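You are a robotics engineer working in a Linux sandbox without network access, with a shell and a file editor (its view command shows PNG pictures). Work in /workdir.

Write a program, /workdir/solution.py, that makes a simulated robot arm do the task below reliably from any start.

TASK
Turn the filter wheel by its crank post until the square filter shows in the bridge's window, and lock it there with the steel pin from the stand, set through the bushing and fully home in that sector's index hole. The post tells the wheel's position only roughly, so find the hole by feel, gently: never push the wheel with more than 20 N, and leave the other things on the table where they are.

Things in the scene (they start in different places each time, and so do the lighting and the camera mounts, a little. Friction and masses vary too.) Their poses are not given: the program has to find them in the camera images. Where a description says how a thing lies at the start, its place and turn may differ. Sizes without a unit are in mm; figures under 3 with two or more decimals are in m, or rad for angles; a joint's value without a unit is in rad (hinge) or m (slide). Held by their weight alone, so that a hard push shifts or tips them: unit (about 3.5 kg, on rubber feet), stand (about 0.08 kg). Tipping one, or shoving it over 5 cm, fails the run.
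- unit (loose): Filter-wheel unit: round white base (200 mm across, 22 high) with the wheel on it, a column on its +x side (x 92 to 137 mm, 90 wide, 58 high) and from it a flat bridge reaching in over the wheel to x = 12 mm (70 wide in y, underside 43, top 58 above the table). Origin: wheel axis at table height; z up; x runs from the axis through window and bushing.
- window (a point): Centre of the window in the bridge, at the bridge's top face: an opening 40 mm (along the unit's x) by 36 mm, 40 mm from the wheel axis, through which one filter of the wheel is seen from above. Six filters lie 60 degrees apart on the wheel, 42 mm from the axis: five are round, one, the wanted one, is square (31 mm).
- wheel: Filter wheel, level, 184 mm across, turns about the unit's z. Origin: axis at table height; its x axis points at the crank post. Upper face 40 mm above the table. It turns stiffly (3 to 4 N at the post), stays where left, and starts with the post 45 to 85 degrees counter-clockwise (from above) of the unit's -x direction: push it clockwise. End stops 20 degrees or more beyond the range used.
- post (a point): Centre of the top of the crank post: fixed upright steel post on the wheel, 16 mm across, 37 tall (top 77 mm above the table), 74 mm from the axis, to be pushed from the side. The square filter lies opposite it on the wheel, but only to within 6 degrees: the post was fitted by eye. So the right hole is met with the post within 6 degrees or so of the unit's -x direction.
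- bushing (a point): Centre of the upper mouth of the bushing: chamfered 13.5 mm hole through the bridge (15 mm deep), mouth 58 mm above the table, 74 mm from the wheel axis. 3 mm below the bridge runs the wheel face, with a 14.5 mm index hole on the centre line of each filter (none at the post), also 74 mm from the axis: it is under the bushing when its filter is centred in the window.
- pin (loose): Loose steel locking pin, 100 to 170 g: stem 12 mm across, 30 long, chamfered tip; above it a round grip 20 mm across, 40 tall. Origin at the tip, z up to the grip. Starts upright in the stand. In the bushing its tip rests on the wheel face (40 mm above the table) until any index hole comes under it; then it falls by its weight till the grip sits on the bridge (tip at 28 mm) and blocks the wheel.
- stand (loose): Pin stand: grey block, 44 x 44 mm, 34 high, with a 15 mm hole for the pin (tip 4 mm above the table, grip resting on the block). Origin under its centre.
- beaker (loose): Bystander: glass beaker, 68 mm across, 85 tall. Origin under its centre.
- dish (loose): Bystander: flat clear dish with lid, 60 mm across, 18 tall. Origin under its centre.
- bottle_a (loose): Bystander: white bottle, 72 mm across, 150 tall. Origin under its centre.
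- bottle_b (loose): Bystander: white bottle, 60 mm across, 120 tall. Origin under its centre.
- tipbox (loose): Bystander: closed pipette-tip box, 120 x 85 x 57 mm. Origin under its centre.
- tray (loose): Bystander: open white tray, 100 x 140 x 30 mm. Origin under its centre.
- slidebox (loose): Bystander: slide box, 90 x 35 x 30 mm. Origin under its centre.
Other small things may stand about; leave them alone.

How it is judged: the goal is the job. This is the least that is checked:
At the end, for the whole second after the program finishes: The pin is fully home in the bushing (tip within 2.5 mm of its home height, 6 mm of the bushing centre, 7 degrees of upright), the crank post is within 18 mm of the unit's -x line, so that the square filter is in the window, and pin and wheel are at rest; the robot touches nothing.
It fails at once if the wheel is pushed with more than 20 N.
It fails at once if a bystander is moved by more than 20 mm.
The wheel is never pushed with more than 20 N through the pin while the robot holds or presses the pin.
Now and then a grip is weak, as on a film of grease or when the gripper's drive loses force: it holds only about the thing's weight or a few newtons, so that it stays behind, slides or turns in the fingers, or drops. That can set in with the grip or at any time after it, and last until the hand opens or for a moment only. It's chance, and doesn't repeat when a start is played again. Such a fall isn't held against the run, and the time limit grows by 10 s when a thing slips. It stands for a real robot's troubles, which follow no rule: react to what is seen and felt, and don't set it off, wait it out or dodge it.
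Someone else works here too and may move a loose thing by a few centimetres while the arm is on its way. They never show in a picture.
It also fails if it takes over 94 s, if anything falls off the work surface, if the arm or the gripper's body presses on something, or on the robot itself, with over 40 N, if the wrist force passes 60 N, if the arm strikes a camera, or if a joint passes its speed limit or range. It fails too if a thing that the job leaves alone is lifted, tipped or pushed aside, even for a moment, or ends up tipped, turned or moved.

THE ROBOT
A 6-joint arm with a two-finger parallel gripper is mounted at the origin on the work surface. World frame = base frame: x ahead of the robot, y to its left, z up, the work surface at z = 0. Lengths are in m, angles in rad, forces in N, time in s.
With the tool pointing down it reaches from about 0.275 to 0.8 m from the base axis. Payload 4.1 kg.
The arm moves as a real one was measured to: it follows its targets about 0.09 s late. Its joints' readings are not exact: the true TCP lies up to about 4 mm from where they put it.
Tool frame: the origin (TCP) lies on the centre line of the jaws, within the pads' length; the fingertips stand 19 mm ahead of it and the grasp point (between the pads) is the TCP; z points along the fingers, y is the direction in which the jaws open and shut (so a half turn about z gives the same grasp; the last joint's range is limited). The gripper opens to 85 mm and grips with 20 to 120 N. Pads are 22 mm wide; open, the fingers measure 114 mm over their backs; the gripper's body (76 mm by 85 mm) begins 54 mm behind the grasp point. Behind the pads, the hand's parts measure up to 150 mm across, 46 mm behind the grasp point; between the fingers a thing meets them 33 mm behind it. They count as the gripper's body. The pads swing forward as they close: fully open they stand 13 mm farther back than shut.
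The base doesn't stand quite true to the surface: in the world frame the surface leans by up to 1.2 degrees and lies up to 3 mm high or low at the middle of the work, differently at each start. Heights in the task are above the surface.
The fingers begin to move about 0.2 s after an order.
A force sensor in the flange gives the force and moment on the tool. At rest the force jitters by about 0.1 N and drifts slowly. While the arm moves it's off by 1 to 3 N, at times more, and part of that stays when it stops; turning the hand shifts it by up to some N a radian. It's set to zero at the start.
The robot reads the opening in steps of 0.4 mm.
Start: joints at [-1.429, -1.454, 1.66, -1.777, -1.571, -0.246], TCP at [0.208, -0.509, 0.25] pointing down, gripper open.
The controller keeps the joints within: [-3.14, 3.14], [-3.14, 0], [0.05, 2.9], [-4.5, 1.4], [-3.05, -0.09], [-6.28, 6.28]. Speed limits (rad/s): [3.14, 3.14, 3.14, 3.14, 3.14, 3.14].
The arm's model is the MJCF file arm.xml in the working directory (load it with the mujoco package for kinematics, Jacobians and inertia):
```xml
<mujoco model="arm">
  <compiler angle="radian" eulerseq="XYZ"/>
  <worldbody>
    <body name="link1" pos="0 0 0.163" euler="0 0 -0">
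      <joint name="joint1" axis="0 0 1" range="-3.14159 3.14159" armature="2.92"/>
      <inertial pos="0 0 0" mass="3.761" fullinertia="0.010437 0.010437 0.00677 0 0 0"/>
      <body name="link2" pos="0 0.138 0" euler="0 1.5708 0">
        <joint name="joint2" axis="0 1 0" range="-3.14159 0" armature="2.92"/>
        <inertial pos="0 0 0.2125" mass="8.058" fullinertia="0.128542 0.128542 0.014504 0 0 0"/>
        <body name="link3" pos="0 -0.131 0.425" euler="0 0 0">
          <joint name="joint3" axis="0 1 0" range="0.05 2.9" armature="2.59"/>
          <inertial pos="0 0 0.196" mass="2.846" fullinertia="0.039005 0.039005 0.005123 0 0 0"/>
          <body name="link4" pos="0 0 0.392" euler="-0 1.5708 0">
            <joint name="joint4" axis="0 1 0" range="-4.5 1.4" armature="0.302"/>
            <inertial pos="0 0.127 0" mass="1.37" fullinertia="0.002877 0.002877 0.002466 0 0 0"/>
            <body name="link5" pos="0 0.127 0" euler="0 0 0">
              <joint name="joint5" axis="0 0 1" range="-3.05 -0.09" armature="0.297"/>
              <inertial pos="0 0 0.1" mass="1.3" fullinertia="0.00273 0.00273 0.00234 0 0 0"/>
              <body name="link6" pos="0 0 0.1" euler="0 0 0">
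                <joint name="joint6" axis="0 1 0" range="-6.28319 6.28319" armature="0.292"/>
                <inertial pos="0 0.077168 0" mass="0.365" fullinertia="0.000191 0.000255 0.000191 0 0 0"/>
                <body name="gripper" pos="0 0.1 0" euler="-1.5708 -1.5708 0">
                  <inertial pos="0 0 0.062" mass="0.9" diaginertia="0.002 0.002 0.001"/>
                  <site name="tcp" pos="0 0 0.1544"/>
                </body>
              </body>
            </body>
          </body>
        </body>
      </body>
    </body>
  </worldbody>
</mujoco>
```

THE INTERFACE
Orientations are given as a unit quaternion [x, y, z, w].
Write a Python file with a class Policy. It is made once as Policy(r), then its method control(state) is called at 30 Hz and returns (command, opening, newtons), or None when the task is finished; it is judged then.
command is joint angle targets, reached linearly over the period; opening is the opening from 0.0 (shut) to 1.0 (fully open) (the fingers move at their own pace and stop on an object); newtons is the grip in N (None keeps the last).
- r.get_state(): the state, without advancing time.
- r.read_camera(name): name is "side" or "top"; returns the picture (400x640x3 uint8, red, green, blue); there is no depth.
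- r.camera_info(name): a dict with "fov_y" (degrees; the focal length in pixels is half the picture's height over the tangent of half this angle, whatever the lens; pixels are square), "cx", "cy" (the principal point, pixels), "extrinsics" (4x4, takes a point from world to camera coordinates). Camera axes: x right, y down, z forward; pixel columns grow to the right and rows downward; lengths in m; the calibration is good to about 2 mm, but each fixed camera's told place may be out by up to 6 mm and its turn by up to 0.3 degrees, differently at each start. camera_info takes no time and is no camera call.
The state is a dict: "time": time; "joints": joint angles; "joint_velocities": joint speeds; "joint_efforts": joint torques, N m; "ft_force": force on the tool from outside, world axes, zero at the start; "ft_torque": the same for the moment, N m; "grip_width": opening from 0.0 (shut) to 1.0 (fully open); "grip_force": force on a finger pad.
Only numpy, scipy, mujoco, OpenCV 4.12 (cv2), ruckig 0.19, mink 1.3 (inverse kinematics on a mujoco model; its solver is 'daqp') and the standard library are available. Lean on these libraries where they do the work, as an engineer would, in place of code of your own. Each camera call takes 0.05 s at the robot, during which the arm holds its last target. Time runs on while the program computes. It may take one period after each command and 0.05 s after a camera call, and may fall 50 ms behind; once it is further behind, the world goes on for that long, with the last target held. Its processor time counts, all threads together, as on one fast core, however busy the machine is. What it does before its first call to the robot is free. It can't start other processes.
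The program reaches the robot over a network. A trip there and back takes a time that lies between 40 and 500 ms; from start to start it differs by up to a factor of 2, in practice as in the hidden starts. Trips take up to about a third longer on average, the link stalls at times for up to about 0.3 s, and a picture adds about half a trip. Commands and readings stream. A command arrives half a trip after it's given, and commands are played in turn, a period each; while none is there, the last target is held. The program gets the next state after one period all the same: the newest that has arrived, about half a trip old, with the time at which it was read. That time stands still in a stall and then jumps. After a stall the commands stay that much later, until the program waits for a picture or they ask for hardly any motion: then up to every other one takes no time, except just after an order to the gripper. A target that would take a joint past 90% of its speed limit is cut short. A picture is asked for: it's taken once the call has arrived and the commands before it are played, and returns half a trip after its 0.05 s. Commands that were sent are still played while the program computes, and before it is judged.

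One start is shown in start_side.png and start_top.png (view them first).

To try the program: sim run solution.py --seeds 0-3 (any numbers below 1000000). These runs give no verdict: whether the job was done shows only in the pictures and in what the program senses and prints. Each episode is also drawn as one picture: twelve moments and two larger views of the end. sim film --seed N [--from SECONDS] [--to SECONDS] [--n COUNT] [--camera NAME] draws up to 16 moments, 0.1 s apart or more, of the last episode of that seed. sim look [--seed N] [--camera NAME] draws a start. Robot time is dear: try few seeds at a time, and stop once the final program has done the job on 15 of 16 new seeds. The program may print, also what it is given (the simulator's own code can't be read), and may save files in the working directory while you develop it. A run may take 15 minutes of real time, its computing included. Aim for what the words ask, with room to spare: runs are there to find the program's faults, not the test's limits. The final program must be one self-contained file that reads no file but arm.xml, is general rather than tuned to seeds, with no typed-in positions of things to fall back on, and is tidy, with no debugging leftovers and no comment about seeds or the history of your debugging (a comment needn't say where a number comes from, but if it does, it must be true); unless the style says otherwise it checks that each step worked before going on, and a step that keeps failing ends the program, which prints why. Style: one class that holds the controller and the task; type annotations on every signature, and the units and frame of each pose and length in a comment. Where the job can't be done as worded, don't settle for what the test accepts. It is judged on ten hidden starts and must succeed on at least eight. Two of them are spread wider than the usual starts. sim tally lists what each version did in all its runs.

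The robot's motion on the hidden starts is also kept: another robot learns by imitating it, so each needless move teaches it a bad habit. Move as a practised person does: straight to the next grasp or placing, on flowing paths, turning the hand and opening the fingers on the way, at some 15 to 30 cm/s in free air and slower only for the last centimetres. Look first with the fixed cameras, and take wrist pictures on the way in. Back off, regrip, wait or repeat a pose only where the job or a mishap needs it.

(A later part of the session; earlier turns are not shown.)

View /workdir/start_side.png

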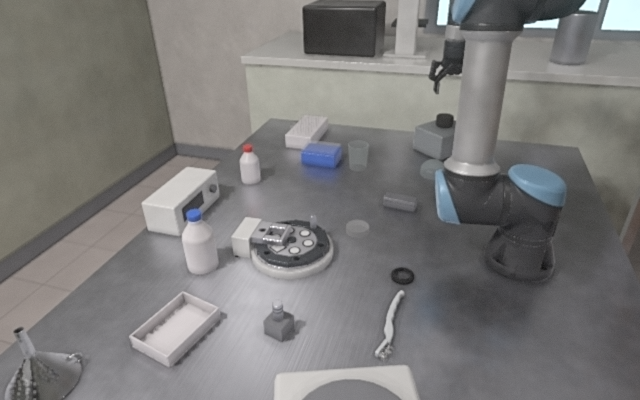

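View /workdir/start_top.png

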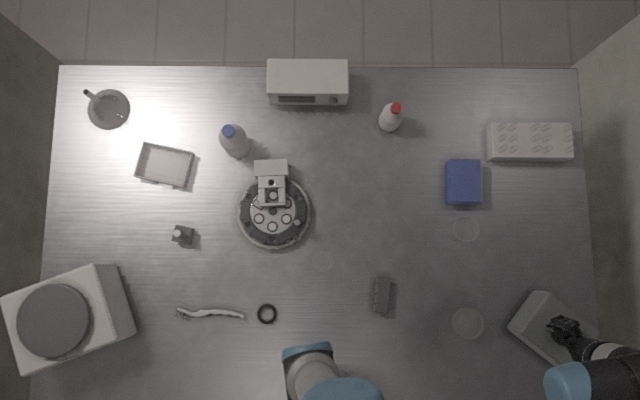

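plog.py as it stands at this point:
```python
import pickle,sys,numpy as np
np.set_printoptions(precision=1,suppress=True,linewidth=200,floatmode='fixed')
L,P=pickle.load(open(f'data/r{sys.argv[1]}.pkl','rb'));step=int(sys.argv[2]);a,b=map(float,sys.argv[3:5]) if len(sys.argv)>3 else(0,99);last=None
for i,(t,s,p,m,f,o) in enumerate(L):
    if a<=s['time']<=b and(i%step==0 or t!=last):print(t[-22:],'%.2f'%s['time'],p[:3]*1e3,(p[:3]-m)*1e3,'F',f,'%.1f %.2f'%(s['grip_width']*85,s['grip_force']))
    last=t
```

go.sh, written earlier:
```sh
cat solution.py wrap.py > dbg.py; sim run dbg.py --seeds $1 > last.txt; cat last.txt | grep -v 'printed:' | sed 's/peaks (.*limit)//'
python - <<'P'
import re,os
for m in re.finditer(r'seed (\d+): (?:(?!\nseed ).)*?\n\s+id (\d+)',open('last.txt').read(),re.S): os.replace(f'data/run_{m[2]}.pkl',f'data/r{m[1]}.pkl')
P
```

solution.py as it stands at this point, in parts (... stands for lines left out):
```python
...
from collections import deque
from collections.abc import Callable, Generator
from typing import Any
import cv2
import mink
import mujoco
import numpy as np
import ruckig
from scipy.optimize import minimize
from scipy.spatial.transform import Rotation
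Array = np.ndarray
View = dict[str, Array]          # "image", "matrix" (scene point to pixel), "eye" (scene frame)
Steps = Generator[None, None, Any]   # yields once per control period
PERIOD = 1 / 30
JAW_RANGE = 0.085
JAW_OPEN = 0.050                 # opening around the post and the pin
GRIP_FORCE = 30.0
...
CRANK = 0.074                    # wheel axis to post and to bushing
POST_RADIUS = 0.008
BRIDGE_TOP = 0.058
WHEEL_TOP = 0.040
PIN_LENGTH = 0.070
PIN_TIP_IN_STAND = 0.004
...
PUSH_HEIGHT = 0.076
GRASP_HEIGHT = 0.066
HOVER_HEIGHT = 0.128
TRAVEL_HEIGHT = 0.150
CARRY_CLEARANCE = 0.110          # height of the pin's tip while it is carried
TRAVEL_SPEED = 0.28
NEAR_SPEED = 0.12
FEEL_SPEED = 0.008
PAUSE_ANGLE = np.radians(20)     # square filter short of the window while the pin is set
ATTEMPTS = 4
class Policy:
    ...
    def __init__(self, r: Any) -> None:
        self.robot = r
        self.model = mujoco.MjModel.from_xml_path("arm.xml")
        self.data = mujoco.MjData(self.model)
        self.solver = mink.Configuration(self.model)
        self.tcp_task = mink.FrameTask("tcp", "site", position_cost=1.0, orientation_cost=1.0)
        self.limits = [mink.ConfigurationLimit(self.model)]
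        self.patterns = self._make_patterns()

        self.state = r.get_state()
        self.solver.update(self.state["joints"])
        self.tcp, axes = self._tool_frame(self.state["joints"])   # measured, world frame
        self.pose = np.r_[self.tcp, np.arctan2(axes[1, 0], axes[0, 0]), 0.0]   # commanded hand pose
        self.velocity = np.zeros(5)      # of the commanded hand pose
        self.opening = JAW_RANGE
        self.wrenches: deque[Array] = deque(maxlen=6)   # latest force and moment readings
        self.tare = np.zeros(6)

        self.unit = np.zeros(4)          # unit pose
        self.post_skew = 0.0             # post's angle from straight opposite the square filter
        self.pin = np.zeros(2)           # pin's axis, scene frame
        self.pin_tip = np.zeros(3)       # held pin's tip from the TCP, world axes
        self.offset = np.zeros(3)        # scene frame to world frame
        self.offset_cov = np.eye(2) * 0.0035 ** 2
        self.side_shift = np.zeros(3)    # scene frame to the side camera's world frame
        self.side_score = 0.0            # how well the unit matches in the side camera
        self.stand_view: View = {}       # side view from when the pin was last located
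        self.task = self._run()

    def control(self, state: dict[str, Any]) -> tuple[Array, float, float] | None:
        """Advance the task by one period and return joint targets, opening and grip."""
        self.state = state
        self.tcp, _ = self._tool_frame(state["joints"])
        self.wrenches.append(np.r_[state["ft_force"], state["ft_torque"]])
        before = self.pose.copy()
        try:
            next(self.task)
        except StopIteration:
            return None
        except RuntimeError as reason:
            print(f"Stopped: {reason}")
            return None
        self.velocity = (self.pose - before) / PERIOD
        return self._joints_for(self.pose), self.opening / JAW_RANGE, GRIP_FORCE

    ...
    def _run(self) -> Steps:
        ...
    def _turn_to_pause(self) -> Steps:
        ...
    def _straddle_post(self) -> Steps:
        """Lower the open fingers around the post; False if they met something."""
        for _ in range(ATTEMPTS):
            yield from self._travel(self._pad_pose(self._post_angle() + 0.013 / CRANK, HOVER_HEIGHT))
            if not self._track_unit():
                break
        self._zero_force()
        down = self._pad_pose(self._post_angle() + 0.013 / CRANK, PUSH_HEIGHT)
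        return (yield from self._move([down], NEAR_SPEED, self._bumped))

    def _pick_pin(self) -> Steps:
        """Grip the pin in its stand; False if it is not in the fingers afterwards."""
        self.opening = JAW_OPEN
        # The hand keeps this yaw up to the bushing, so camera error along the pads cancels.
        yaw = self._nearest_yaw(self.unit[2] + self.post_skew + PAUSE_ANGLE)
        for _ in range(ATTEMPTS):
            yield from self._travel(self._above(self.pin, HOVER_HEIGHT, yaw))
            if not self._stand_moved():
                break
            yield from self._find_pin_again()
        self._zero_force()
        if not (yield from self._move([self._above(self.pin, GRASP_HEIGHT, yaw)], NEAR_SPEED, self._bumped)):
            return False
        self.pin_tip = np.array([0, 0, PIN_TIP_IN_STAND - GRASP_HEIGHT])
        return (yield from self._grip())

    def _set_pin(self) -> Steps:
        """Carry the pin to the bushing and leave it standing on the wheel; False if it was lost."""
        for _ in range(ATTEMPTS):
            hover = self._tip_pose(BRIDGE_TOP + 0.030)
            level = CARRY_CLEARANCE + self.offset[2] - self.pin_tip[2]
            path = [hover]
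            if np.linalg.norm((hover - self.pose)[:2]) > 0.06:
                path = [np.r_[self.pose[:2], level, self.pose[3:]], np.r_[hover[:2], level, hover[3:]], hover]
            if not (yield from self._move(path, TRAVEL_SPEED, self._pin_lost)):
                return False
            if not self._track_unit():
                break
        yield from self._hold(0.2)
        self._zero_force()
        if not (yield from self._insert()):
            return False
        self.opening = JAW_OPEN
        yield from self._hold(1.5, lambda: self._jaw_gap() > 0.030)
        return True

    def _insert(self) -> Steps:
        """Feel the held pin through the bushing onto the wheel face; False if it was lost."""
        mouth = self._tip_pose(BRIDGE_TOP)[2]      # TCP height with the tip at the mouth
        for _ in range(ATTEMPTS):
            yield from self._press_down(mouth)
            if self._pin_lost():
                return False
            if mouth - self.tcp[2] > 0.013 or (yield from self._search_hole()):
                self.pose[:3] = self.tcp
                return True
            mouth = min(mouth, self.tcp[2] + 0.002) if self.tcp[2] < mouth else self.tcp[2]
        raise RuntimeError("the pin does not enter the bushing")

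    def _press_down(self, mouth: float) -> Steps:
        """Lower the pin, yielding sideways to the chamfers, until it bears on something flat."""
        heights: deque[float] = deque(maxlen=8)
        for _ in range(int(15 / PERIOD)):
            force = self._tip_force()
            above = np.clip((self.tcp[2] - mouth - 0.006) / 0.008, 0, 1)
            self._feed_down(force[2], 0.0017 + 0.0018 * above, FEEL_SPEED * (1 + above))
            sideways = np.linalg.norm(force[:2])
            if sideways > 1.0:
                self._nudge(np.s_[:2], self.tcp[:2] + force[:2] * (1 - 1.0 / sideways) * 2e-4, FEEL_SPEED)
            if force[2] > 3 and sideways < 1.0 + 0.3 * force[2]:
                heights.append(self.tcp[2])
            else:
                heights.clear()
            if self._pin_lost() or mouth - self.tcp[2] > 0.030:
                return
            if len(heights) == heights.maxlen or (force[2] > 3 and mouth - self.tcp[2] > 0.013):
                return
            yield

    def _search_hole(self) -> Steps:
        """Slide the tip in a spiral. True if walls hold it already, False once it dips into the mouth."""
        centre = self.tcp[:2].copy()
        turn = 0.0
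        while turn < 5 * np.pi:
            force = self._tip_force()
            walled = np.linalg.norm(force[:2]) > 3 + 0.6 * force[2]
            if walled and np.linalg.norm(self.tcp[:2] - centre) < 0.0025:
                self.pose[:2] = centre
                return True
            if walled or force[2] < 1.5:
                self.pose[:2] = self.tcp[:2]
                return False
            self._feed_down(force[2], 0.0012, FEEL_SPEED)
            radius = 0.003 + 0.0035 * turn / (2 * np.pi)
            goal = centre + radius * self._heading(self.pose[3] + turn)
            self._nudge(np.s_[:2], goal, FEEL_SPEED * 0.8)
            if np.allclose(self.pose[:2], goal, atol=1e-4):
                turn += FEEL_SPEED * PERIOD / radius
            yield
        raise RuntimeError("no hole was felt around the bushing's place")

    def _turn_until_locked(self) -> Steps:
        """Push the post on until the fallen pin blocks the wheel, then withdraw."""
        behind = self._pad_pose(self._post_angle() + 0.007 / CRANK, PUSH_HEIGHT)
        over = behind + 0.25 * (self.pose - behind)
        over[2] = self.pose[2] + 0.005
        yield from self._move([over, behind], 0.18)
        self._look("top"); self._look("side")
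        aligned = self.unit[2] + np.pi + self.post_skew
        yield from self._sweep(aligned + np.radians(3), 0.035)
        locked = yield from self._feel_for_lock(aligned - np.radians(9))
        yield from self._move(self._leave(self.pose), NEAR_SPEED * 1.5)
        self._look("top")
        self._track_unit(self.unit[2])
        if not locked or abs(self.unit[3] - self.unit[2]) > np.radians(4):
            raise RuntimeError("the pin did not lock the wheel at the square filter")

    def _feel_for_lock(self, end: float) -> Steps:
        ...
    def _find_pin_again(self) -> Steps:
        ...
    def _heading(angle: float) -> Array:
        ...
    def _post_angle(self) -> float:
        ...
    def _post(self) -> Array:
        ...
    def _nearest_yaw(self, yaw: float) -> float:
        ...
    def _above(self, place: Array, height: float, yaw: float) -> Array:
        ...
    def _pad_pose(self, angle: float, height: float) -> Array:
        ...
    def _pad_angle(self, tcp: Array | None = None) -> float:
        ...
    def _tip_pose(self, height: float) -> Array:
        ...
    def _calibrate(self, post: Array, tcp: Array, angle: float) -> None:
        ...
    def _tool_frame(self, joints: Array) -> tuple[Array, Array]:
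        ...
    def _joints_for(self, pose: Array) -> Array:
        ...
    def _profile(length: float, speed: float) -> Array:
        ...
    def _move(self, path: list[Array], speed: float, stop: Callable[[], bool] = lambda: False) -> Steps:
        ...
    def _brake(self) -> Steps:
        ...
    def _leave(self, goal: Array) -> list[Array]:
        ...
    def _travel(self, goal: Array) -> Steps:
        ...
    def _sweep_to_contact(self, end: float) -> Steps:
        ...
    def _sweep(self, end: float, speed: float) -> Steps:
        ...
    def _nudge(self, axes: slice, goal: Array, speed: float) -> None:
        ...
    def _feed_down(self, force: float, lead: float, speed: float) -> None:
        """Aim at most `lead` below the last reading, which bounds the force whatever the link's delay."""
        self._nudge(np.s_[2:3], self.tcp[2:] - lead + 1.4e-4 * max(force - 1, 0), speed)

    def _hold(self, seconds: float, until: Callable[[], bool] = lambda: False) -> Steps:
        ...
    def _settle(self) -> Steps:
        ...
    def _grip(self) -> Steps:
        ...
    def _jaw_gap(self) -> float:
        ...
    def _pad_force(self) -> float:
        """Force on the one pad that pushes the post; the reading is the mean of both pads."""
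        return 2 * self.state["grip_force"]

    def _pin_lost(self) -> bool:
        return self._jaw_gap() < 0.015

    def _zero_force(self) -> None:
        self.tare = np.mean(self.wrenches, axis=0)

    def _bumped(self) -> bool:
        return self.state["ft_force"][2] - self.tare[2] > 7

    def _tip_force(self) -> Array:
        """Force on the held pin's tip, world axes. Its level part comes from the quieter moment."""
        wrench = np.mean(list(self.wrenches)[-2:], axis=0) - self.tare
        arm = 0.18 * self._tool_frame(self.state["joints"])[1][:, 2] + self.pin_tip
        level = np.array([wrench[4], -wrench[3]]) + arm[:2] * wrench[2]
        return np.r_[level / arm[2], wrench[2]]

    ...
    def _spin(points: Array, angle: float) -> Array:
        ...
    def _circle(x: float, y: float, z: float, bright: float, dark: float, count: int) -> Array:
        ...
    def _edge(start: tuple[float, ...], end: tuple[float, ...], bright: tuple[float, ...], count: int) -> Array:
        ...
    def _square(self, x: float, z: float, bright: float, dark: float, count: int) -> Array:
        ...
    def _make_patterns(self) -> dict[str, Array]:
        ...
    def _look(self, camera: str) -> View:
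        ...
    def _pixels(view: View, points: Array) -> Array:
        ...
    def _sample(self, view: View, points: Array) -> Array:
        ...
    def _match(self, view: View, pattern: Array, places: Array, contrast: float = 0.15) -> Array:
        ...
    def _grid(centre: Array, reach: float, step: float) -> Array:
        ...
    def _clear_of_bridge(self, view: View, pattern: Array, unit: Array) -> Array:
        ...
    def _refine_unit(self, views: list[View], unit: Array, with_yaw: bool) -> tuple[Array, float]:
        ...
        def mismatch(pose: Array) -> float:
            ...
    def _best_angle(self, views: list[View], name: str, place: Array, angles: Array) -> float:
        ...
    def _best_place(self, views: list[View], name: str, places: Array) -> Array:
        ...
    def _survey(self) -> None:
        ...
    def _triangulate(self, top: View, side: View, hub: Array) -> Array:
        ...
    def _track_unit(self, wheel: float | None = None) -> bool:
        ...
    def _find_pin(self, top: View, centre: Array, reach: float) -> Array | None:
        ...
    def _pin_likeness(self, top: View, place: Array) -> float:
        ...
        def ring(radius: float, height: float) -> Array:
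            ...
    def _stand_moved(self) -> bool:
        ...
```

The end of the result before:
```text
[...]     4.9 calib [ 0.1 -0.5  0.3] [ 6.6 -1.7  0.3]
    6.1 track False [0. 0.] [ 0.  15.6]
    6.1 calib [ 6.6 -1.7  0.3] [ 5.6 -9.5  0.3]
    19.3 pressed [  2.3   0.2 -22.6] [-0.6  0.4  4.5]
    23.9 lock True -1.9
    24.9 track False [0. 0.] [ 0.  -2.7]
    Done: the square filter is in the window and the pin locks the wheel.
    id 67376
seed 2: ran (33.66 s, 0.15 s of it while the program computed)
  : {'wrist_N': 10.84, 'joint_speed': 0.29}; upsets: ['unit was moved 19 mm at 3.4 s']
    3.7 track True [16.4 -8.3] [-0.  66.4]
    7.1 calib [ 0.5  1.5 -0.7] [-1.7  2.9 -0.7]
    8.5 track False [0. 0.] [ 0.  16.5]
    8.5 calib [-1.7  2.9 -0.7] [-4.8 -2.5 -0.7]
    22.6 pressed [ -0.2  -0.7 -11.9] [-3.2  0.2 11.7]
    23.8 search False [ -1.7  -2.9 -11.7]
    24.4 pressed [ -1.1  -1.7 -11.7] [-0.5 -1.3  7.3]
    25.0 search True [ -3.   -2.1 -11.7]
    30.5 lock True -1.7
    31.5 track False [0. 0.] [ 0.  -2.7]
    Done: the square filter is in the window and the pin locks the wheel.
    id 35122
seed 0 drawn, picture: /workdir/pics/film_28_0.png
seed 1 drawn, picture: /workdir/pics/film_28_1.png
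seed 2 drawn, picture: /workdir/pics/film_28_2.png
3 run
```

```bash
cd /workdir; python plog.py 2 4 16 32; python plog.py 1 5 15 20
```

View /workdir/pics/film_28_2.png

```text
set_pin/hold 16.12 [722.7  19.1 149.3] [  3.2   2.8 -12.9] F [ 0.7  0.8 -1.8] 18.9 31.61
set_pin/hold 16.62 [722.7  19.1 149.3] [ 0.1 -0.0  0.2] F [ 0.3  0.4 -2.3] 18.9 31.60
/press_down/press_down 16.69 [722.7  19.1 148.7] [ 0.1 -0.0 -0.3] F [-0.0  0.0  0.0] 18.9 31.60
/press_down/press_down 16.76 [722.7  19.1 147.7] [ 0.1 -0.0 -1.4] F [-0.0  0.0 -0.1] 18.9 31.60
/press_down/press_down 16.89 [722.7  19.1 145.5] [ 0.1 -0.0 -3.5] F [ 0.0  0.0 -0.1] 18.9 31.60
/press_down/press_down 17.02 [722.7  19.1 145.0] [ 0.0 -0.0 -3.5] F [ 0.0 -0.0 -0.4] 18.9 31.61
/press_down/press_down 17.16 [722.7  19.1 142.9] [ 0.1 -0.0 -3.5] F [ 0.0 -0.0 -0.2] 18.9 31.61
/press_down/press_down 17.29 [722.7  19.1 141.7] [ 0.1 -0.0 -3.5] F [ 0.0 -0.0 -0.2] 18.9 31.61
/press_down/press_down 17.43 [722.7  19.1 140.3] [ 0.1 -0.0 -3.5] F [-0.0  0.0 -0.2] 18.9 31.61
/press_down/press_down 17.56 [722.7  19.1 138.4] [ 0.1 -0.0 -3.5] F [-0.0 -0.0 -0.3] 18.9 31.60
/press_down/press_down 17.69 [722.7  19.1 137.4] [ 0.1 -0.0 -3.5] F [-0.0  0.0  0.2] 18.9 31.61
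/press_down/press_down 17.82 [722.7  19.1 135.6] [ 0.1 -0.0 -3.5] F [0.0 0.0 0.3] 18.9 31.61
/press_down/press_down 17.96 [722.7  19.1 134.3] [ 0.1 -0.0 -3.5] F [0.0 0.0 0.1] 18.9 31.61
/press_down/press_down 18.09 [722.7  19.1 132.8] [ 0.1 -0.0 -3.5] F [0.0 0.1 0.7] 18.9 31.61
/press_down/press_down 18.23 [722.7  19.1 131.2] [ 0.1 -0.0 -3.5] F [-0.0  0.1  1.0] 18.9 31.61
/press_down/press_down 18.36 [722.7  19.1 130.0] [ 0.1 -0.0 -3.5] F [0.0 0.1 1.1] 18.9 31.60
/press_down/press_down 18.49 [722.7  19.1 128.6] [ 0.1 -0.0 -3.2] F [0.0 0.0 0.6] 18.9 31.61
/press_down/press_down 18.62 [722.7  19.1 127.5] [ 0.1 -0.0 -2.9] F [ 0.0 -0.0  0.1] 18.9 31.61
/press_down/press_down 18.76 [722.7  19.1 126.5] [ 0.1 -0.0 -2.6] F [0.0 0.0 0.2] 18.9 31.60
/press_down/press_down 18.89 [722.7  19.1 125.5] [ 0.1 -0.0 -2.3] F [-0.0  0.0  0.3] 18.9 31.61
/press_down/press_down 19.02 [722.7  19.1 124.8] [ 0.1 -0.0 -2.1] F [0.0 0.0 0.2] 18.9 31.61
/press_down/press_down 19.16 [722.7  19.1 124.0] [ 0.1 -0.0 -1.8] F [ 0.0 -0.0  0.2] 18.9 31.60
/press_down/press_down 19.29 [722.7  19.1 123.3] [ 0.1 -0.0 -1.7] F [ 0.0 -0.0  0.3] 18.9 31.60
/press_down/press_down 19.43 [722.7  19.1 122.5] [ 0.1 -0.0 -1.7] F [-0.0 -0.0  0.0] 18.9 31.61
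/press_down/press_down 19.56 [722.7  19.1 121.8] [ 0.1  0.1 -1.7] F [-0.5 -0.7  0.6] 18.9 31.69
/press_down/press_down 19.69 [722.5  18.8 121.2] [-0.1 -0.2 -1.6] F [-1.2 -1.6  1.8] 18.9 31.80
/press_down/press_down 19.82 [722.4  18.6 120.2] [-0.2 -0.3 -1.7] F [-1.5 -2.3  0.7] 18.9 31.67
/press_down/press_down 19.96 [722.3  18.4 119.6] [-0.2 -0.3 -1.7] F [-1.3 -2.1  0.1] 18.9 31.67
/press_down/press_down 20.09 [722.3  18.4 118.8] [-0.1 -0.1 -1.7] F [-0.9 -1.2 -0.0] 18.9 31.65
/press_down/press_down 20.23 [722.2  18.5 118.0] [ 0.0  0.1 -1.7] F [-0.5 -0.7 -0.4] 18.9 31.63
/press_down/press_down 20.36 [722.2  18.5 117.3] [ 0.1  0.1 -1.7] F [-0.4 -0.5 -0.1] 18.9 31.63
/press_down/press_down 20.49 [722.2  18.5 116.5] [ 0.1  0.0 -1.7] F [-0.4 -0.5 -0.0] 18.9 31.63
/press_down/press_down 20.62 [722.2  18.5 115.8] [ 0.1  0.0 -1.7] F [-0.4 -0.5 -0.1] 18.9 31.63
/press_down/press_down 20.76 [722.2  18.5 115.0] [ 0.1  0.0 -1.7] F [-0.4 -0.4  0.1] 18.9 31.63
/press_down/press_down 20.89 [722.2  18.5 114.2] [ 0.1  0.0 -1.7] F [-0.4 -0.5 -0.1] 18.9 31.63
/press_down/press_down 21.02 [722.2  18.5 113.5] [ 0.1  0.0 -1.7] F [-0.4 -0.5  0.1] 18.9 31.63
/press_down/press_down 21.16 [722.2  18.5 112.7] [ 0.1  0.0 -1.7] F [-0.4 -0.5  0.1] 18.9 31.63
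/press_down/press_down 21.29 [722.2  18.5 111.9] [ 0.1  0.0 -1.7] F [-0.3 -0.5  0.2] 18.9 31.63
/press_down/press_down 21.43 [722.2  18.5 111.2] [ 0.1  0.0 -1.7] F [-0.3 -0.5  0.0] 18.9 31.63
/press_down/press_down 21.56 [722.2  18.5 110.4] [ 0.1  0.0 -1.7] F [-0.3 -0.4  0.3] 18.9 31.63
/press_down/press_down 21.69 [722.2  18.5 109.7] [ 0.1  0.0 -1.7] F [-0.3 -0.4  0.8] 18.9 31.63
/press_down/press_down 21.82 [722.2  18.5 108.9] [ 0.1  0.0 -1.7] F [-0.3 -0.4  0.5] 18.9 31.63
/press_down/press_down 21.96 [722.2  18.5 108.1] [ 0.1  0.0 -1.7] F [-0.3 -0.4  0.4] 18.9 31.63
/press_down/press_down 22.09 [722.2  18.5 107.4] [ 0.1  0.0 -1.7] F [-0.3 -0.5  0.1] 18.9 31.63
/press_down/press_down 22.23 [722.2  18.5 106.6] [ 0.1  0.1 -1.7] F [-0.3 -0.5  0.5] 18.9 31.63
/press_down/press_down 22.36 [722.2  18.5 106.3] [ 0.0  0.0 -1.4] F [-0.7 -0.3  3.2] 18.9 31.93
/press_down/press_down 22.49 [722.2  18.4 106.9] [-0.2  0.0 -0.7] F [-2.2  0.0  8.4] 18.9 32.45
earch_hole/search_hole 22.59 [721.9  18.4 107.4] [-0.7 -0.0  0.1] F [-3.2  0.2 11.7] 18.9 32.79
earch_hole/search_hole 22.62 [721.7  18.3 107.7] [-0.9 -0.1  0.3] F [-3.5  0.3 12.3] 18.9 32.81
earch_hole/search_hole 22.76 [720.9  18.1 107.5] [-1.6 -0.3 -0.0] F [-2.8  0.2  9.6] 18.9 32.55
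earch_hole/search_hole 22.89 [720.0  17.9 107.0] [-2.1 -0.5 -0.7] F [-1.1 -0.3  4.9] 18.9 31.95
earch_hole/search_hole 23.02 [719.7  17.4 106.8] [-1.7 -0.9 -1.0] F [0.5 0.2 2.8] 18.9 31.80
earch_hole/search_hole 23.16 [719.8  16.7 107.0] [-0.8 -1.3 -0.6] F [1.0 0.4 5.4] 18.9 31.96
earch_hole/search_hole 23.29 [720.2  16.1 107.2] [ 0.0 -1.7 -0.3] F [2.5 1.3 7.5] 18.9 32.26
earch_hole/search_hole 23.43 [720.8  15.5 107.1] [ 0.6 -1.8 -0.5] F [2.7 2.3 6.0] 18.9 32.10
earch_hole/search_hole 23.56 [721.4  15.0 107.0] [ 1.1 -1.7 -0.6] F [2.4 3.7 5.0] 18.9 32.01
earch_hole/search_hole 23.69 [722.2  14.7 107.1] [ 1.5 -1.6 -0.5] F [1.0 6.0 5.8] 18.9 32.20
/press_down/press_down 23.76 [721.0  16.5 106.8] [-0.0  0.3 -0.7] F [-0.0  7.1  6.7] 18.9 32.31
/press_down/press_down 23.82 [721.1  17.0 106.8] [-0.2  0.9 -0.7] F [-1.0  8.1  7.8] 18.9 32.43
/press_down/press_down 23.96 [721.3  17.7 106.9] [-0.6  1.8 -0.6] F [-3.3  9.8  9.0] 18.9 32.64
/press_down/press_down 24.09 [721.3  17.4 106.9] [-0.2  0.6 -0.6] F [-1.5  3.7  9.0] 18.9 32.38
/press_down/press_down 24.23 [721.5  17.2 106.7] [-0.0 -0.1 -0.9] F [-0.1 -1.5  7.1] 18.9 32.22
earch_hole/search_hole 24.36 [721.4  17.3 107.0] [-0.2 -0.1 -0.6] F [-0.5 -1.3  7.3] 18.9 32.27
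earch_hole/search_hole 24.49 [720.5  17.2 107.4] [-1.1 -0.0 -0.1] F [-1.2  0.8  8.7] 18.9 32.40
earch_hole/search_hole 24.62 [719.7  17.0 107.4] [-2.1 -0.3 -0.1] F [-1.5  0.2  9.0] 18.9 32.40
earch_hole/search_hole 24.76 [718.9  16.8 106.9] [-2.3 -0.3 -0.8] F [ 0.7 -0.1  4.1] 18.9 31.97
earch_hole/search_hole 24.89 [718.8  16.3 106.8] [-1.6 -0.8 -0.9] F [2.5 0.4 3.1] 18.9 31.83
set_pin/hold 25.02 [719.8  17.0 107.6] [0.0 0.0 0.0] F [5.4 1.5 3.8] 18.9 31.90
set_pin/hold 25.16 [719.8  17.0 107.6] [0.3 0.2 0.0] F [7.2 3.2 4.4] 18.9 32.03
set_pin/hold 25.29 [719.8  17.0 107.6] [0.2 0.3 0.0] F [6.1 5.5 3.9] 18.9 32.06
set_pin/hold 25.43 [719.8  17.0 107.6] [-0.2 -0.1 -0.1] F [4.4 1.2 0.3] 18.9 31.67
turn_until_locked/move 25.56 [719.7  17.0 107.6] [-0.0 -0.0  0.0] F [-0.0  0.0  2.2] 34.6 0.00
turn_until_locked/move 25.69 [715.9  17.4 107.8] [-3.8  0.4  0.2] F [0.0 0.0 2.2] 50.0 0.00
turn_until_locked/move 25.82 [700.9  19.0 108.5] [-18.9   2.0   0.9] F [-0.0  0.0  1.9] 50.0 0.00
turn_until_locked/move 25.96 [677.8  21.5 109.5] [-40.7   4.4   2.0] F [ 0.2 -0.0  2.1] 50.0 0.00
turn_until_locked/move 26.09 [653.9  24.0 110.6] [-55.3   6.0   2.7] F [ 0.4 -0.1  1.6] 50.0 0.00
turn_until_locked/move 26.23 [630.1  26.6 111.1] [-59.4   6.4   2.2] F [ 0.1 -0.0  0.9] 50.0 0.00
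turn_until_locked/move 26.36 [608.1  28.9 105.3] [-57.8   6.2  -4.8] F [-0.0 -0.0  1.6] 50.0 0.00
turn_until_locked/move 26.49 [591.1  30.7  92.4] [-51.0   5.5 -18.7] F [-0.0  0.0  1.9] 50.0 0.00
turn_until_locked/move 26.62 [579.2  32.0  80.2] [-39.9   4.3 -28.9] F [-0.1  0.0  2.5] 50.0 0.00
turn_until_locked/move 26.76 [574.6  32.5  75.5] [-24.8   2.6 -23.8] F [-0.3  0.0  1.8] 50.0 0.00
urn_until_locked/sweep 26.89 [574.4  32.7  75.3] [-10.4   1.3 -10.7] F [-0.2  0.0  1.0] 50.0 0.00
urn_until_locked/sweep 27.77 [574.4  35.1  75.3] [-0.0  2.6 -0.0] F [-0.0  0.0  1.7] 50.0 0.00
urn_until_locked/sweep 27.91 [574.6  39.7  75.3] [0.2 7.1 0.0] F [-0.0 -0.0  1.8] 50.0 0.00
urn_until_locked/sweep 28.04 [575.1  44.5  75.3] [ 0.7 10.8  0.0] F [-0.0 -0.1  1.2] 50.0 0.00
urn_until_locked/sweep 28.18 [575.9  49.2  75.3] [ 1.4 11.9 -0.0] F [-0.0 -0.0  1.6] 50.0 0.00
urn_until_locked/sweep 28.31 [576.9  53.8  75.3] [ 2.0 12.1 -0.0] F [ 1.5 -3.4  0.8] 50.0 1.73
urn_until_locked/sweep 28.44 [577.9  57.0  75.3] [ 2.3 10.5 -0.1] F [ 1.6 -3.5  1.0] 50.0 1.71
for_lock/feel_for_lock 28.51 [578.0  57.4  75.3] [ 2.0  8.6 -0.1] F [ 1.7 -3.5  1.0] 50.0 1.72
for_lock/feel_for_lock 28.57 [578.0  57.4  75.3] [ 1.4  6.2 -0.1] F [ 1.6 -3.6  1.4] 50.0 1.72
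for_lock/feel_for_lock 28.71 [578.0  57.4  75.3] [ 0.3  2.2 -0.2] F [ 1.8 -3.5  1.9] 50.0 1.63
for_lock/feel_for_lock 28.84 [578.2  58.1  75.3] [ 0.0  1.2 -0.2] F [ 2.1 -3.0  3.0] 50.0 1.37
for_lock/feel_for_lock 28.98 [578.4  58.8  75.3] [ 0.2  1.8 -0.2] F [ 2.3 -3.1  2.4] 50.0 1.37
for_lock/feel_for_lock 29.11 [578.6  59.2  75.3] [ 0.2  1.8 -0.2] F [ 2.3 -3.2  2.1] 50.0 1.40
for_lock/feel_for_lock 29.24 [578.9  59.9  75.3] [ 0.2  1.8 -0.2] F [ 2.4 -3.1  2.6] 50.0 1.36
for_lock/feel_for_lock 29.38 [579.0  60.3  75.3] [ 0.3  1.7 -0.2] F [ 1.6 -2.7  2.4] 50.0 1.18
for_lock/feel_for_lock 29.51 [579.2  60.9  75.3] [ 0.3  1.8 -0.2] F [ 1.7 -3.2  2.9] 50.0 1.43
for_lock/feel_for_lock 29.64 [579.5  61.5  75.3] [ 0.3  1.7 -0.2] F [ 1.7 -3.2  2.4] 50.0 1.41
for_lock/feel_for_lock 29.77 [579.6  62.0  75.3] [ 0.3  1.8 -0.2] F [ 1.8 -3.3  2.4] 50.0 1.41
for_lock/feel_for_lock 29.91 [579.9  62.7  75.3] [ 0.3  1.8 -0.2] F [ 1.9 -3.3  2.1] 50.0 1.41
for_lock/feel_for_lock 30.04 [580.1  63.1  75.3] [ 0.3  1.8 -0.2] F [ 1.9 -3.7  2.5] 50.0 1.54
for_lock/feel_for_lock 30.18 [580.3  63.7  75.3] [ 0.3  1.8 -0.2] F [ 1.9 -3.7  2.4] 50.0 1.56
for_lock/feel_for_lock 30.31 [580.5  64.2  75.3] [ 0.3  1.8 -0.2] F [ 1.9 -4.5  2.6] 50.0 2.00
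for_lock/feel_for_lock 30.44 [580.7  64.5  75.3] [ 0.2  1.8 -0.2] F [ 1.9 -6.3  2.6] 50.0 2.86
turn_until_locked/move 30.51 [580.7  64.6  75.3] [ 0.1  1.7 -0.2] F [ 1.8 -7.5  2.4] 50.0 3.46
turn_until_locked/move 30.57 [580.6  63.8  75.3] [-0.1  0.7 -0.2] F [ 1.6 -8.7  1.9] 50.0 4.04
turn_until_locked/move 30.71 [579.8  58.8  75.5] [-1.1 -4.5  0.0] F [  1.4 -10.6   2.3] 50.0 4.88
turn_until_locked/move 30.84 [579.4  56.8  81.7] [-1.6 -6.5  6.3] F [  1.4 -10.9   2.0] 50.0 4.59
turn_until_locked/move 30.98 [579.4  56.8  99.7] [-0.8 -4.4 24.4] F [-0.0  0.2  1.7] 50.0 0.00
turn_until_locked/move 31.11 [579.4  56.8 123.4] [ 0.0 -0.6 45.7] F [-0.1 -0.2  0.5] 50.0 0.00
turn_until_locked/move 31.24 [579.4  56.8 142.0] [ 0.2 -0.0 52.2] F [-0.0 -0.1  0.6] 50.0 0.00
turn_until_locked/move 31.38 [579.4  56.8 148.9] [ 0.0  0.0 37.5] F [ 0.0 -0.1  1.5] 50.0 0.00
 31.51 [579.4  56.8 149.3] [-0.2  0.0 15.8] F [-0.0 -0.1  1.4] 50.0 0.00
/press_down/press_down 15.04 [692.8  23.4 126.3] [ 0.1 -0.0 -2.2] F [ 0.0  0.0 -0.3] 18.9 31.98
/press_down/press_down 15.21 [692.8  23.4 125.0] [ 0.1 -0.0 -1.8] F [ 0.0 -0.0 -0.4] 18.9 31.98
/press_down/press_down 15.38 [692.8  23.4 123.8] [ 0.1 -0.0 -1.7] F [ 0.0  0.0 -0.8] 18.9 31.98
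/press_down/press_down 15.54 [692.8  23.4 122.5] [ 0.1 -0.0 -1.7] F [ 0.1  0.0 -0.6] 18.9 31.98
/press_down/press_down 15.71 [692.8  23.4 121.2] [ 0.1 -0.0 -1.7] F [ 0.0  0.0 -0.7] 18.9 31.98
/press_down/press_down 15.88 [692.8  23.4 119.9] [ 0.1 -0.0 -1.7] F [ 0.0  0.0 -0.8] 18.9 31.98
/press_down/press_down 16.04 [692.8  23.4 118.6] [ 0.1 -0.0 -1.7] F [ 0.0  0.0 -0.3] 18.9 31.98
/press_down/press_down 16.21 [692.8  23.4 117.3] [ 0.1 -0.0 -1.7] F [-0.0  0.0 -0.2] 18.9 31.98
/press_down/press_down 16.38 [692.8  23.4 116.0] [ 0.1 -0.0 -1.7] F [ 0.0 -0.0 -0.0] 18.9 31.98
/press_down/press_down 16.54 [692.8  23.4 114.8] [ 0.1 -0.0 -1.7] F [-0.0  0.0 -0.2] 18.9 31.98
/press_down/press_down 16.71 [692.8  23.4 113.9] [-0.0 -0.0 -1.5] F [-0.1  0.0  2.6] 18.9 32.25
/press_down/press_down 16.88 [693.5  23.4 112.8] [ 0.4  0.0 -1.5] F [3.1 0.2 2.1] 18.9 32.24
/press_down/press_down 17.04 [694.1  23.4 112.1] [ 0.5  0.0 -1.5] F [3.5 0.3 2.7] 18.9 32.27
/press_down/press_down 17.21 [694.6  23.4 111.4] [ 0.5  0.0 -1.5] F [3.3 0.3 2.6] 18.9 32.27
/press_down/press_down 17.38 [695.0  23.5 110.1] [ 0.5  0.0 -1.7] F [ 3.4  0.3 -0.4] 18.9 32.05
/press_down/press_down 17.54 [695.0  23.5 109.0] [ 0.1  0.0 -1.7] F [ 1.4  0.2 -0.3] 18.9 32.01
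/press_down/press_down 17.71 [695.0  23.5 107.8] [-0.0 -0.0 -1.7] F [ 0.9  0.2 -0.5] 18.9 32.01
/press_down/press_down 17.88 [695.0  23.5 106.5] [ 0.0  0.0 -1.7] F [1.0 0.2 0.2] 18.9 32.01
/press_down/press_down 18.04 [695.0  23.5 105.3] [ 0.0 -0.0 -1.7] F [ 1.0  0.1 -0.2] 18.9 32.01
/press_down/press_down 18.21 [695.0  23.5 104.0] [-0.0 -0.0 -1.7] F [0.9 0.1 0.1] 18.9 32.01
/press_down/press_down 18.38 [695.0  23.5 102.8] [ 0.0 -0.0 -1.7] F [0.9 0.1 0.4] 18.9 32.01
/press_down/press_down 18.54 [695.0  23.5 101.5] [ 0.0 -0.0 -1.7] F [0.9 0.1 0.1] 18.9 32.00
/press_down/press_down 18.71 [695.0  23.5 100.3] [ 0.0 -0.0 -1.7] F [ 0.9  0.1 -0.2] 18.9 32.00
/press_down/press_down 18.88 [695.0  23.5  99.1] [ 0.0 -0.0 -1.7] F [ 0.9  0.1 -0.1] 18.9 32.00
/press_down/press_down 19.04 [695.0  23.5  97.8] [ 0.0 -0.0 -1.7] F [ 0.8  0.0 -0.2] 18.9 32.00
/press_down/press_down 19.21 [695.0  23.5  96.6] [ 0.0 -0.0 -1.7] F [0.8 0.0 0.1] 18.9 32.00
set_pin/hold 19.31 [695.1  23.5  97.8] [0.0 0.0 0.0] F [-0.6  0.4  4.5] 18.9 32.56
set_pin/hold 19.38 [695.1  23.5  97.8] [-0.1  0.0  0.1] F [-1.6  0.5  7.9] 18.9 32.90
set_pin/hold 19.54 [695.1  23.5  97.8] [-0.2  0.0 -0.1] F [-0.5 -0.3  3.2] 18.9 32.19
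set_pin/hold 19.71 [695.1  23.5  97.8] [-0.0  0.0 -0.0] F [ 0.0 -0.0  1.1] 28.3 0.00
turn_until_locked/move 19.74 [695.1  23.5  97.8] [-0.0 -0.0 -0.0] F [-0.0  0.0  1.1] 33.5 0.00
turn_until_locked/move 19.88 [691.5  22.3  97.9] [-3.6 -1.2  0.2] F [ 0.0 -0.0  1.0] 50.0 0.00
```

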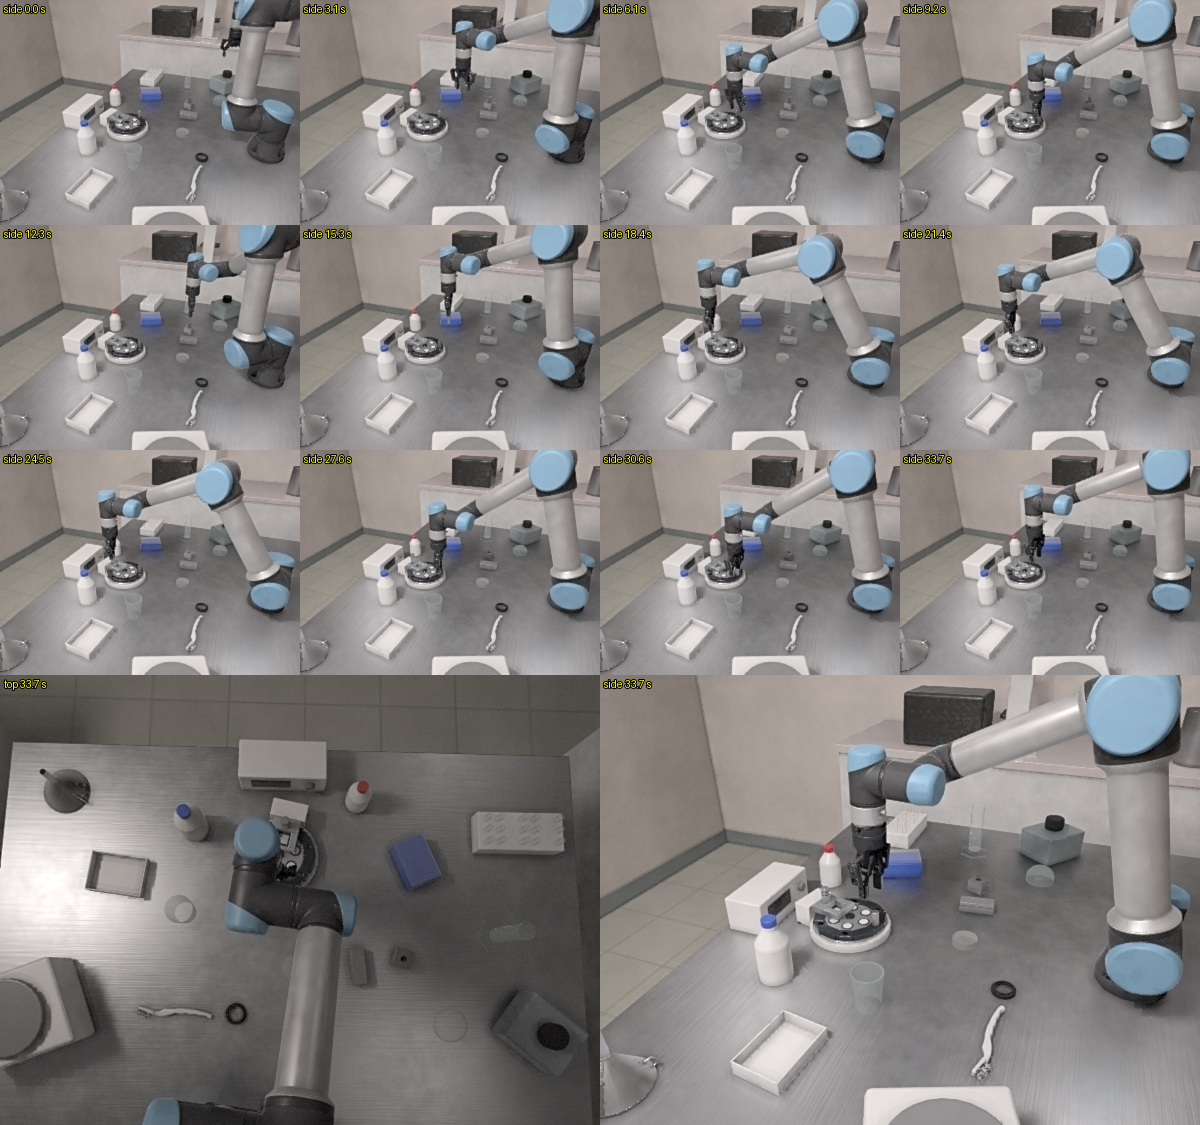

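```bash
cd /workdir; python - <<'E'
s=open('solution.py').read()
a=s.index('    def _insert(');b=s.index('    def _turn_until_locked')
s=s[:a]+'''    def _insert(self) -> Steps:
        """Feel the held pin through the bushing down to the wheel face; False if it was lost."""
        mouth = self._tip_pose(BRIDGE_TOP)[2]      # TCP height with the tip at the mouth
        inside = mouth - 0.015                     # TCP height below which the tip is surely in
        for _ in range(ATTEMPTS):
            entered = yield from self._press_down(mouth, inside)
            if self._pin_lost():
                return False
            if entered or (yield from self._search_hole()):
                self.pose[:3] = self.tcp + [0, 0, 0.0005]
                return True
            mouth, inside = self.tcp[2], self.tcp[2] - 0.013
        raise RuntimeError("the pin does not enter the bushing")

    def _press_down(self, mouth: float, inside: float) -> Steps:
        """Lower the pin, yielding sideways to the chamfers. True if it is in, False if it bears on something flat."""
        bearing = 0
        for _ in range(int(15 / PERIOD)):
            force = self._tip_force()
            sideways = np.linalg.norm(force[:2])
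            if sideways > 0.7:
                self._nudge(np.s_[:2], self.tcp[:2] + force[:2] * (1 - 0.7 / sideways) * 2.5e-4, FEEL_SPEED)
                inside = max(inside, self.tcp[2] - 0.009)
            bearing = bearing + 1 if force[2] > 3 and sideways < 1.0 + 0.3 * force[2] else 0
            if self.tcp[2] < inside and (force[2] > 3 or self.tcp[2] < inside - 0.004):
                return True
            if bearing > 6 or self._pin_lost():
                break
            above = np.clip((self.tcp[2] - mouth - 0.004) / 0.008, 0, 1)
            self._feed_down(force[2], 0.0016 + 0.002 * above, FEEL_SPEED * (1 + above))
            yield
        return False

    def _search_hole(self) -> Steps:
        """Slide the tip in a spiral. True if walls hold it already, False once it dips into the mouth."""
        centre = self.tcp[:2].copy()
        surface = self.tcp[2] + 6e-5 * self._tip_force()[2]      # TCP height at the lightest touch
        turn = 0.0
        while turn < 5 * np.pi:
            force = self._tip_force()
            if self.tcp[2] + 6e-5 * force[2] < surface - 0.0005:
                self.pose[:2] = self.tcp[:2]
                return False
            if np.linalg.norm(force[:2]) > 2.5 + 0.6 * force[2]:
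                self.pose[:2] = self.tcp[:2]
                return bool(np.linalg.norm(self.tcp[:2] - centre) < 0.004 and turn < 1.5)
            self._feed_down(force[2], 0.0010, FEEL_SPEED)
            radius = 0.004 + 0.0035 * turn / (2 * np.pi)
            goal = centre + radius * self._heading(self.pose[3] + turn)
            self._nudge(np.s_[:2], goal, FEEL_SPEED * 0.8)
            if np.allclose(self.pose[:2], goal, atol=1e-4):
                turn += FEEL_SPEED * 0.8 * PERIOD / radius
            yield
        raise RuntimeError("no hole was felt around the bushing's place")

'''+s[b:]
s=s.replace('''        yield from self._hold(0.2)
        self._zero_force()
''','''        yield from self._zero_force()
''').replace("        self._zero_force()\n","        yield from self._zero_force()\n")
s=s.replace('''    def _zero_force(self) -> None:
        self.tare = np.mean(self.wrenches, axis=0)''','''    def _zero_force(self) -> Steps:
        """Take the next readings, with the hand at rest and free, as zero."""
        yield from self._hold(2 * PERIOD)
        self.tare = np.mean(self.wrenches, axis=0)''').replace("deque(maxlen=6)","deque(maxlen=2)").replace("list(self.wrenches)[-2:]","self.wrenches")
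s=s.replace('''        self._nudge(np.s_[2:3], self.tcp[2:] - lead + 1.4e-4 * max(force - 1, 0), speed)''','''        goal = self.tcp[2:] - lead + 1.4e-4 * max(force - 1, 0)
        self._nudge(np.s_[2:3], goal, speed if goal < self.pose[2] else 3 * speed)''')
open('solution.py','w').write(s)
E
bash go.sh 3-14 | grep -v drawn
```

```text
seed 3: ran (32.18 s, 0.18 s of it while the program computed)
  : {'wrist_N': 10.45, 'joint_speed': 0.33}; upsets: ['unit was moved 25 mm at 2.5 s']
    3.2 track True [-12.4  21.8] [-0.6 49.3]
    6.7 calib [-0.2  0.2 -0.2] [-0.5  0.4 -0.2]
    7.8 track False [0. 0.] [ 0.  20.2]
    7.8 calib [-0.5  0.4 -0.2] [-0.7  0.1 -0.2]
    19.4 pressed [ 0.2 -0.   1.5] [-3.   1.4 10.5]
    20.0 search False [-2.  -0.7  1.5]
    23.0 pressed [ -3.5  -0.2 -12.8] [-0.   0.1  0.1]
    29.0 lock True -2.5
    30.0 track False [0. 0.] [ 0.  -2.7]
    Done: the square filter is in the window and the pin locks the wheel.
    id 54602
seed 4: ran (27.19 s, 0.23 s of it while the program computed)
  : {'wrist_N': 9.15, 'joint_speed': 0.33}
    4.9 calib [ 2.4  1.4 -0.5] [ 5.4 -0.2 -0.5]
    6.3 track False [0. 0.] [ 0.  20.3]
    6.3 calib [ 5.4 -0.2 -0.5] [ 5.2 -0.6 -0.5]
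    19.3 pressed [  1.1  -0.1 -14.7] [ 0.5 -0.  -0.5]
    24.3 lock True -2.5
    25.3 track False [0. 0.] [ 0.  -1.9]
    Done: the square filter is in the window and the pin locks the wheel.
    id 50096
seed 5: ran (28.64 s, 0.19 s of it while the program computed)
  : {'wrist_N': 12.3, 'joint_speed': 0.35}
    5.8 calib [-0.  -0.3  0.1] [ 1.5 -1.7  0.1]
    6.7 track False [0. 0.] [ 0.  20.2]
    6.7 calib [ 1.5 -1.7  0.1] [ 1.1 -2.2  0.1]
    20.3 pressed [ -0.1   0.  -19.2] [-0.2 -0.   0. ]
    25.6 lock True -2.6
    26.6 track False [0. 0.] [ 0.  -2.3]
    Done: the square filter is in the window and the pin locks the wheel.
    id 22275
seed 6: ran (31.81 s, 0.17 s of it while the program computed)
  : {'wrist_N': 10.36, 'joint_speed': 0.29}
    5.5 calib [1.6 0.3 0.1] [2.1 0.2 0.1]
    7.2 track False [0. 0.] [ 0.  20.1]
    7.2 calib [2.1 0.2 0.1] [ 2.  -0.4  0.1]
    19.2 pressed [ 0.2  0.1 -1.8] [-2.5  0.6  9.5]
    21.8 search False [ 5.3 -1.7 -1.8]
    23.9 pressed [  4.6   0.2 -15.1] [-0.2  0.4 -0.2]
    28.9 lock True -2.9
    29.9 track False [0. 0.] [ 0.  -1.5]
    Done: the square filter is in the window and the pin locks the wheel.
    id 20916
seed 7: ran (28.61 s, 0.17 s of it while the program computed)
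  : {'wrist_N': 12.25, 'joint_speed': 0.33}
    5.4 calib [ 2.3  1.  -0.2] [ 2.7  0.7 -0.2]
    6.6 track False [0. 0.] [ 0.  19.6]
    6.6 calib [ 2.7  0.7 -0.2] [ 1.8 -0.6 -0.2]
    19.2 pressed [  0.4   0.  -12.7] [-3.4  1.8 11.8]
    20.0 search True [ -2.5  -0.7 -12.5]
    25.5 lock True -2.0
    26.5 track False [0. 0.] [ 0.  -1.7]
    Done: the square filter is in the window and the pin locks the wheel.
    id 1784
seed 8: ran (28.97 s, 0.17 s of it while the program computed)
  : {'wrist_N': 10.7, 'joint_speed': 0.29}; upsets: ['unit was moved 16 mm at 3.4 s']
    3.7 track True [ 8.9 13.4] [ 0.1 77.1]
    6.8 calib [-2.  -1.2  0.3] [-0.9 -1.2  0.3]
    8.4 track False [0. 0.] [ 0.  21.8]
    8.4 calib [-0.9 -1.2  0.3] [-1.   0.7  0.3]
    20.6 pressed [  0.    0.  -18.4] [-0.9  0.2  4.6]
    26.0 lock True -3.1
    27.0 track False [0. 0.] [ 0.  -2.2]
    Done: the square filter is in the window and the pin locks the wheel.
    id 4213
seed 9: ran (29.85 s, 0.18 s of it while the program computed)
  : {'wrist_N': 8.36, 'joint_speed': 0.28}; upsets: ['unit was moved 22 mm at 3.2 s']
    3.6 track True [-19.3 -10.7] [ 1. 70.]
    6.8 calib [-2.   3.9 -2.7] [-3.7  4.2 -2.7]
    8.2 track False [0. 0.] [ 0.  16.8]
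    8.2 calib [-3.7  4.2 -2.7] [-4.3 -1.4 -2.7]
    22.0 pressed [  2.2  -1.5 -18.7] [ 0.7 -0.3 -0.2]
    26.9 lock True -1.7
    27.9 track False [0. 0.] [ 0.  -2.8]
    Done: the square filter is in the window and the pin locks the wheel.
    id 30178
seed 10: ran (28.76 s, 0.18 s of it while the program computed)
  : {'wrist_N': 9.26, 'joint_speed': 0.29}
    5.7 calib [ 0.4  2.6 -1.4] [ 1.9  1.7 -1.4]
    7.1 track False [0. 0.] [ 0.  20.2]
    7.1 calib [ 1.9  1.7 -1.4] [ 1.7  1.2 -1.4]
    20.5 pressed [  0.6  -0.8 -18.6] [ 0.4 -0.1  0.3]
    25.7 lock True -1.2
    26.7 track False [0. 0.] [ 0.  -1.4]
    Done: the square filter is in the window and the pin locks the wheel.
    id 48564
seed 11: ran (25.78 s, 0.17 s of it while the program computed)
  : {'wrist_N': 9.08, 'joint_speed': 0.38}
    4.7 calib [ 5.8  1.5 -0.1] [ 7.5 -0.3 -0.1]
    5.7 track False [0. 0.] [ 0.  19.8]
    5.7 calib [ 7.5 -0.3 -0.1] [ 6.6 -1.3 -0.1]
    18.2 pressed [-2.5 -0.9 -8. ] [-0.4 -0.1 -1.3]
    23.0 lock True -2.4
    24.0 track False [0. 0.] [ 0.  -3.1]
    Done: the square filter is in the window and the pin locks the wheel.
    id 68386
seed 12: ran (27.09 s, 0.18 s of it while the program computed)
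  : {'wrist_N': 10.53, 'joint_speed': 0.32}
    5.6 calib [ 1.4  0.5 -0. ] [ 3.  -0.7 -0. ]
    6.8 track False [0. 0.] [ 0.  19.4]
    6.8 calib [ 3.  -0.7 -0. ] [ 2.  -2.3 -0. ]
    19.7 pressed [ -0.7  -0.1 -18. ] [-0.2 -0.  -0.2]
    24.2 lock True -0.4
    25.2 track False [0. 0.] [ 0.  -0.7]
    Done: the square filter is in the window and the pin locks the wheel.
    id 19498
seed 13: ran (28.64 s, 0.17 s of it while the program computed)
  : {'wrist_N': 10.94, 'joint_speed': 0.38}; upsets: ['unit was moved 32 mm at 2.7 s']
    3.5 track True [-17.4 -26.4] [ 0.4 48.3]
    6.5 calib [-3.3 -1.5  0.4] [-1.5 -3.2  0.4]
    7.4 track False [0. 0.] [ 0.  19.2]
    7.4 calib [-1.5 -3.2  0.4] [-3.1 -5.3  0.4]
    20.5 pressed [ -0.1   0.  -19.1] [0.1 0.  1. ]
    25.7 lock True -3.0
    26.7 track False [0. 0.] [ 0.  -2.4]
    Done: the square filter is in the window and the pin locks the wheel.
    id 773
seed 14: ran (27.84 s, 0.17 s of it while the program computed)
  : {'wrist_N': 10.25, 'joint_speed': 0.27}
    5.0 calib [ 2.1 -0.   0.3] [ 2.9 -0.1  0.3]
    6.3 track False [0. 0.] [ 0.  16.7]
    6.3 calib [ 2.9 -0.1  0.3] [ 2.4 -6.1  0.3]
    19.5 pressed [  0.1   0.1 -19. ] [ 0.7  0.2 -0.2]
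    24.8 lock True -2.9
    25.8 track False [0. 0.] [ 0.  -2.4]
    Done: the square filter is in the window and the pin locks the wheel.
    id 34768
12 run
```

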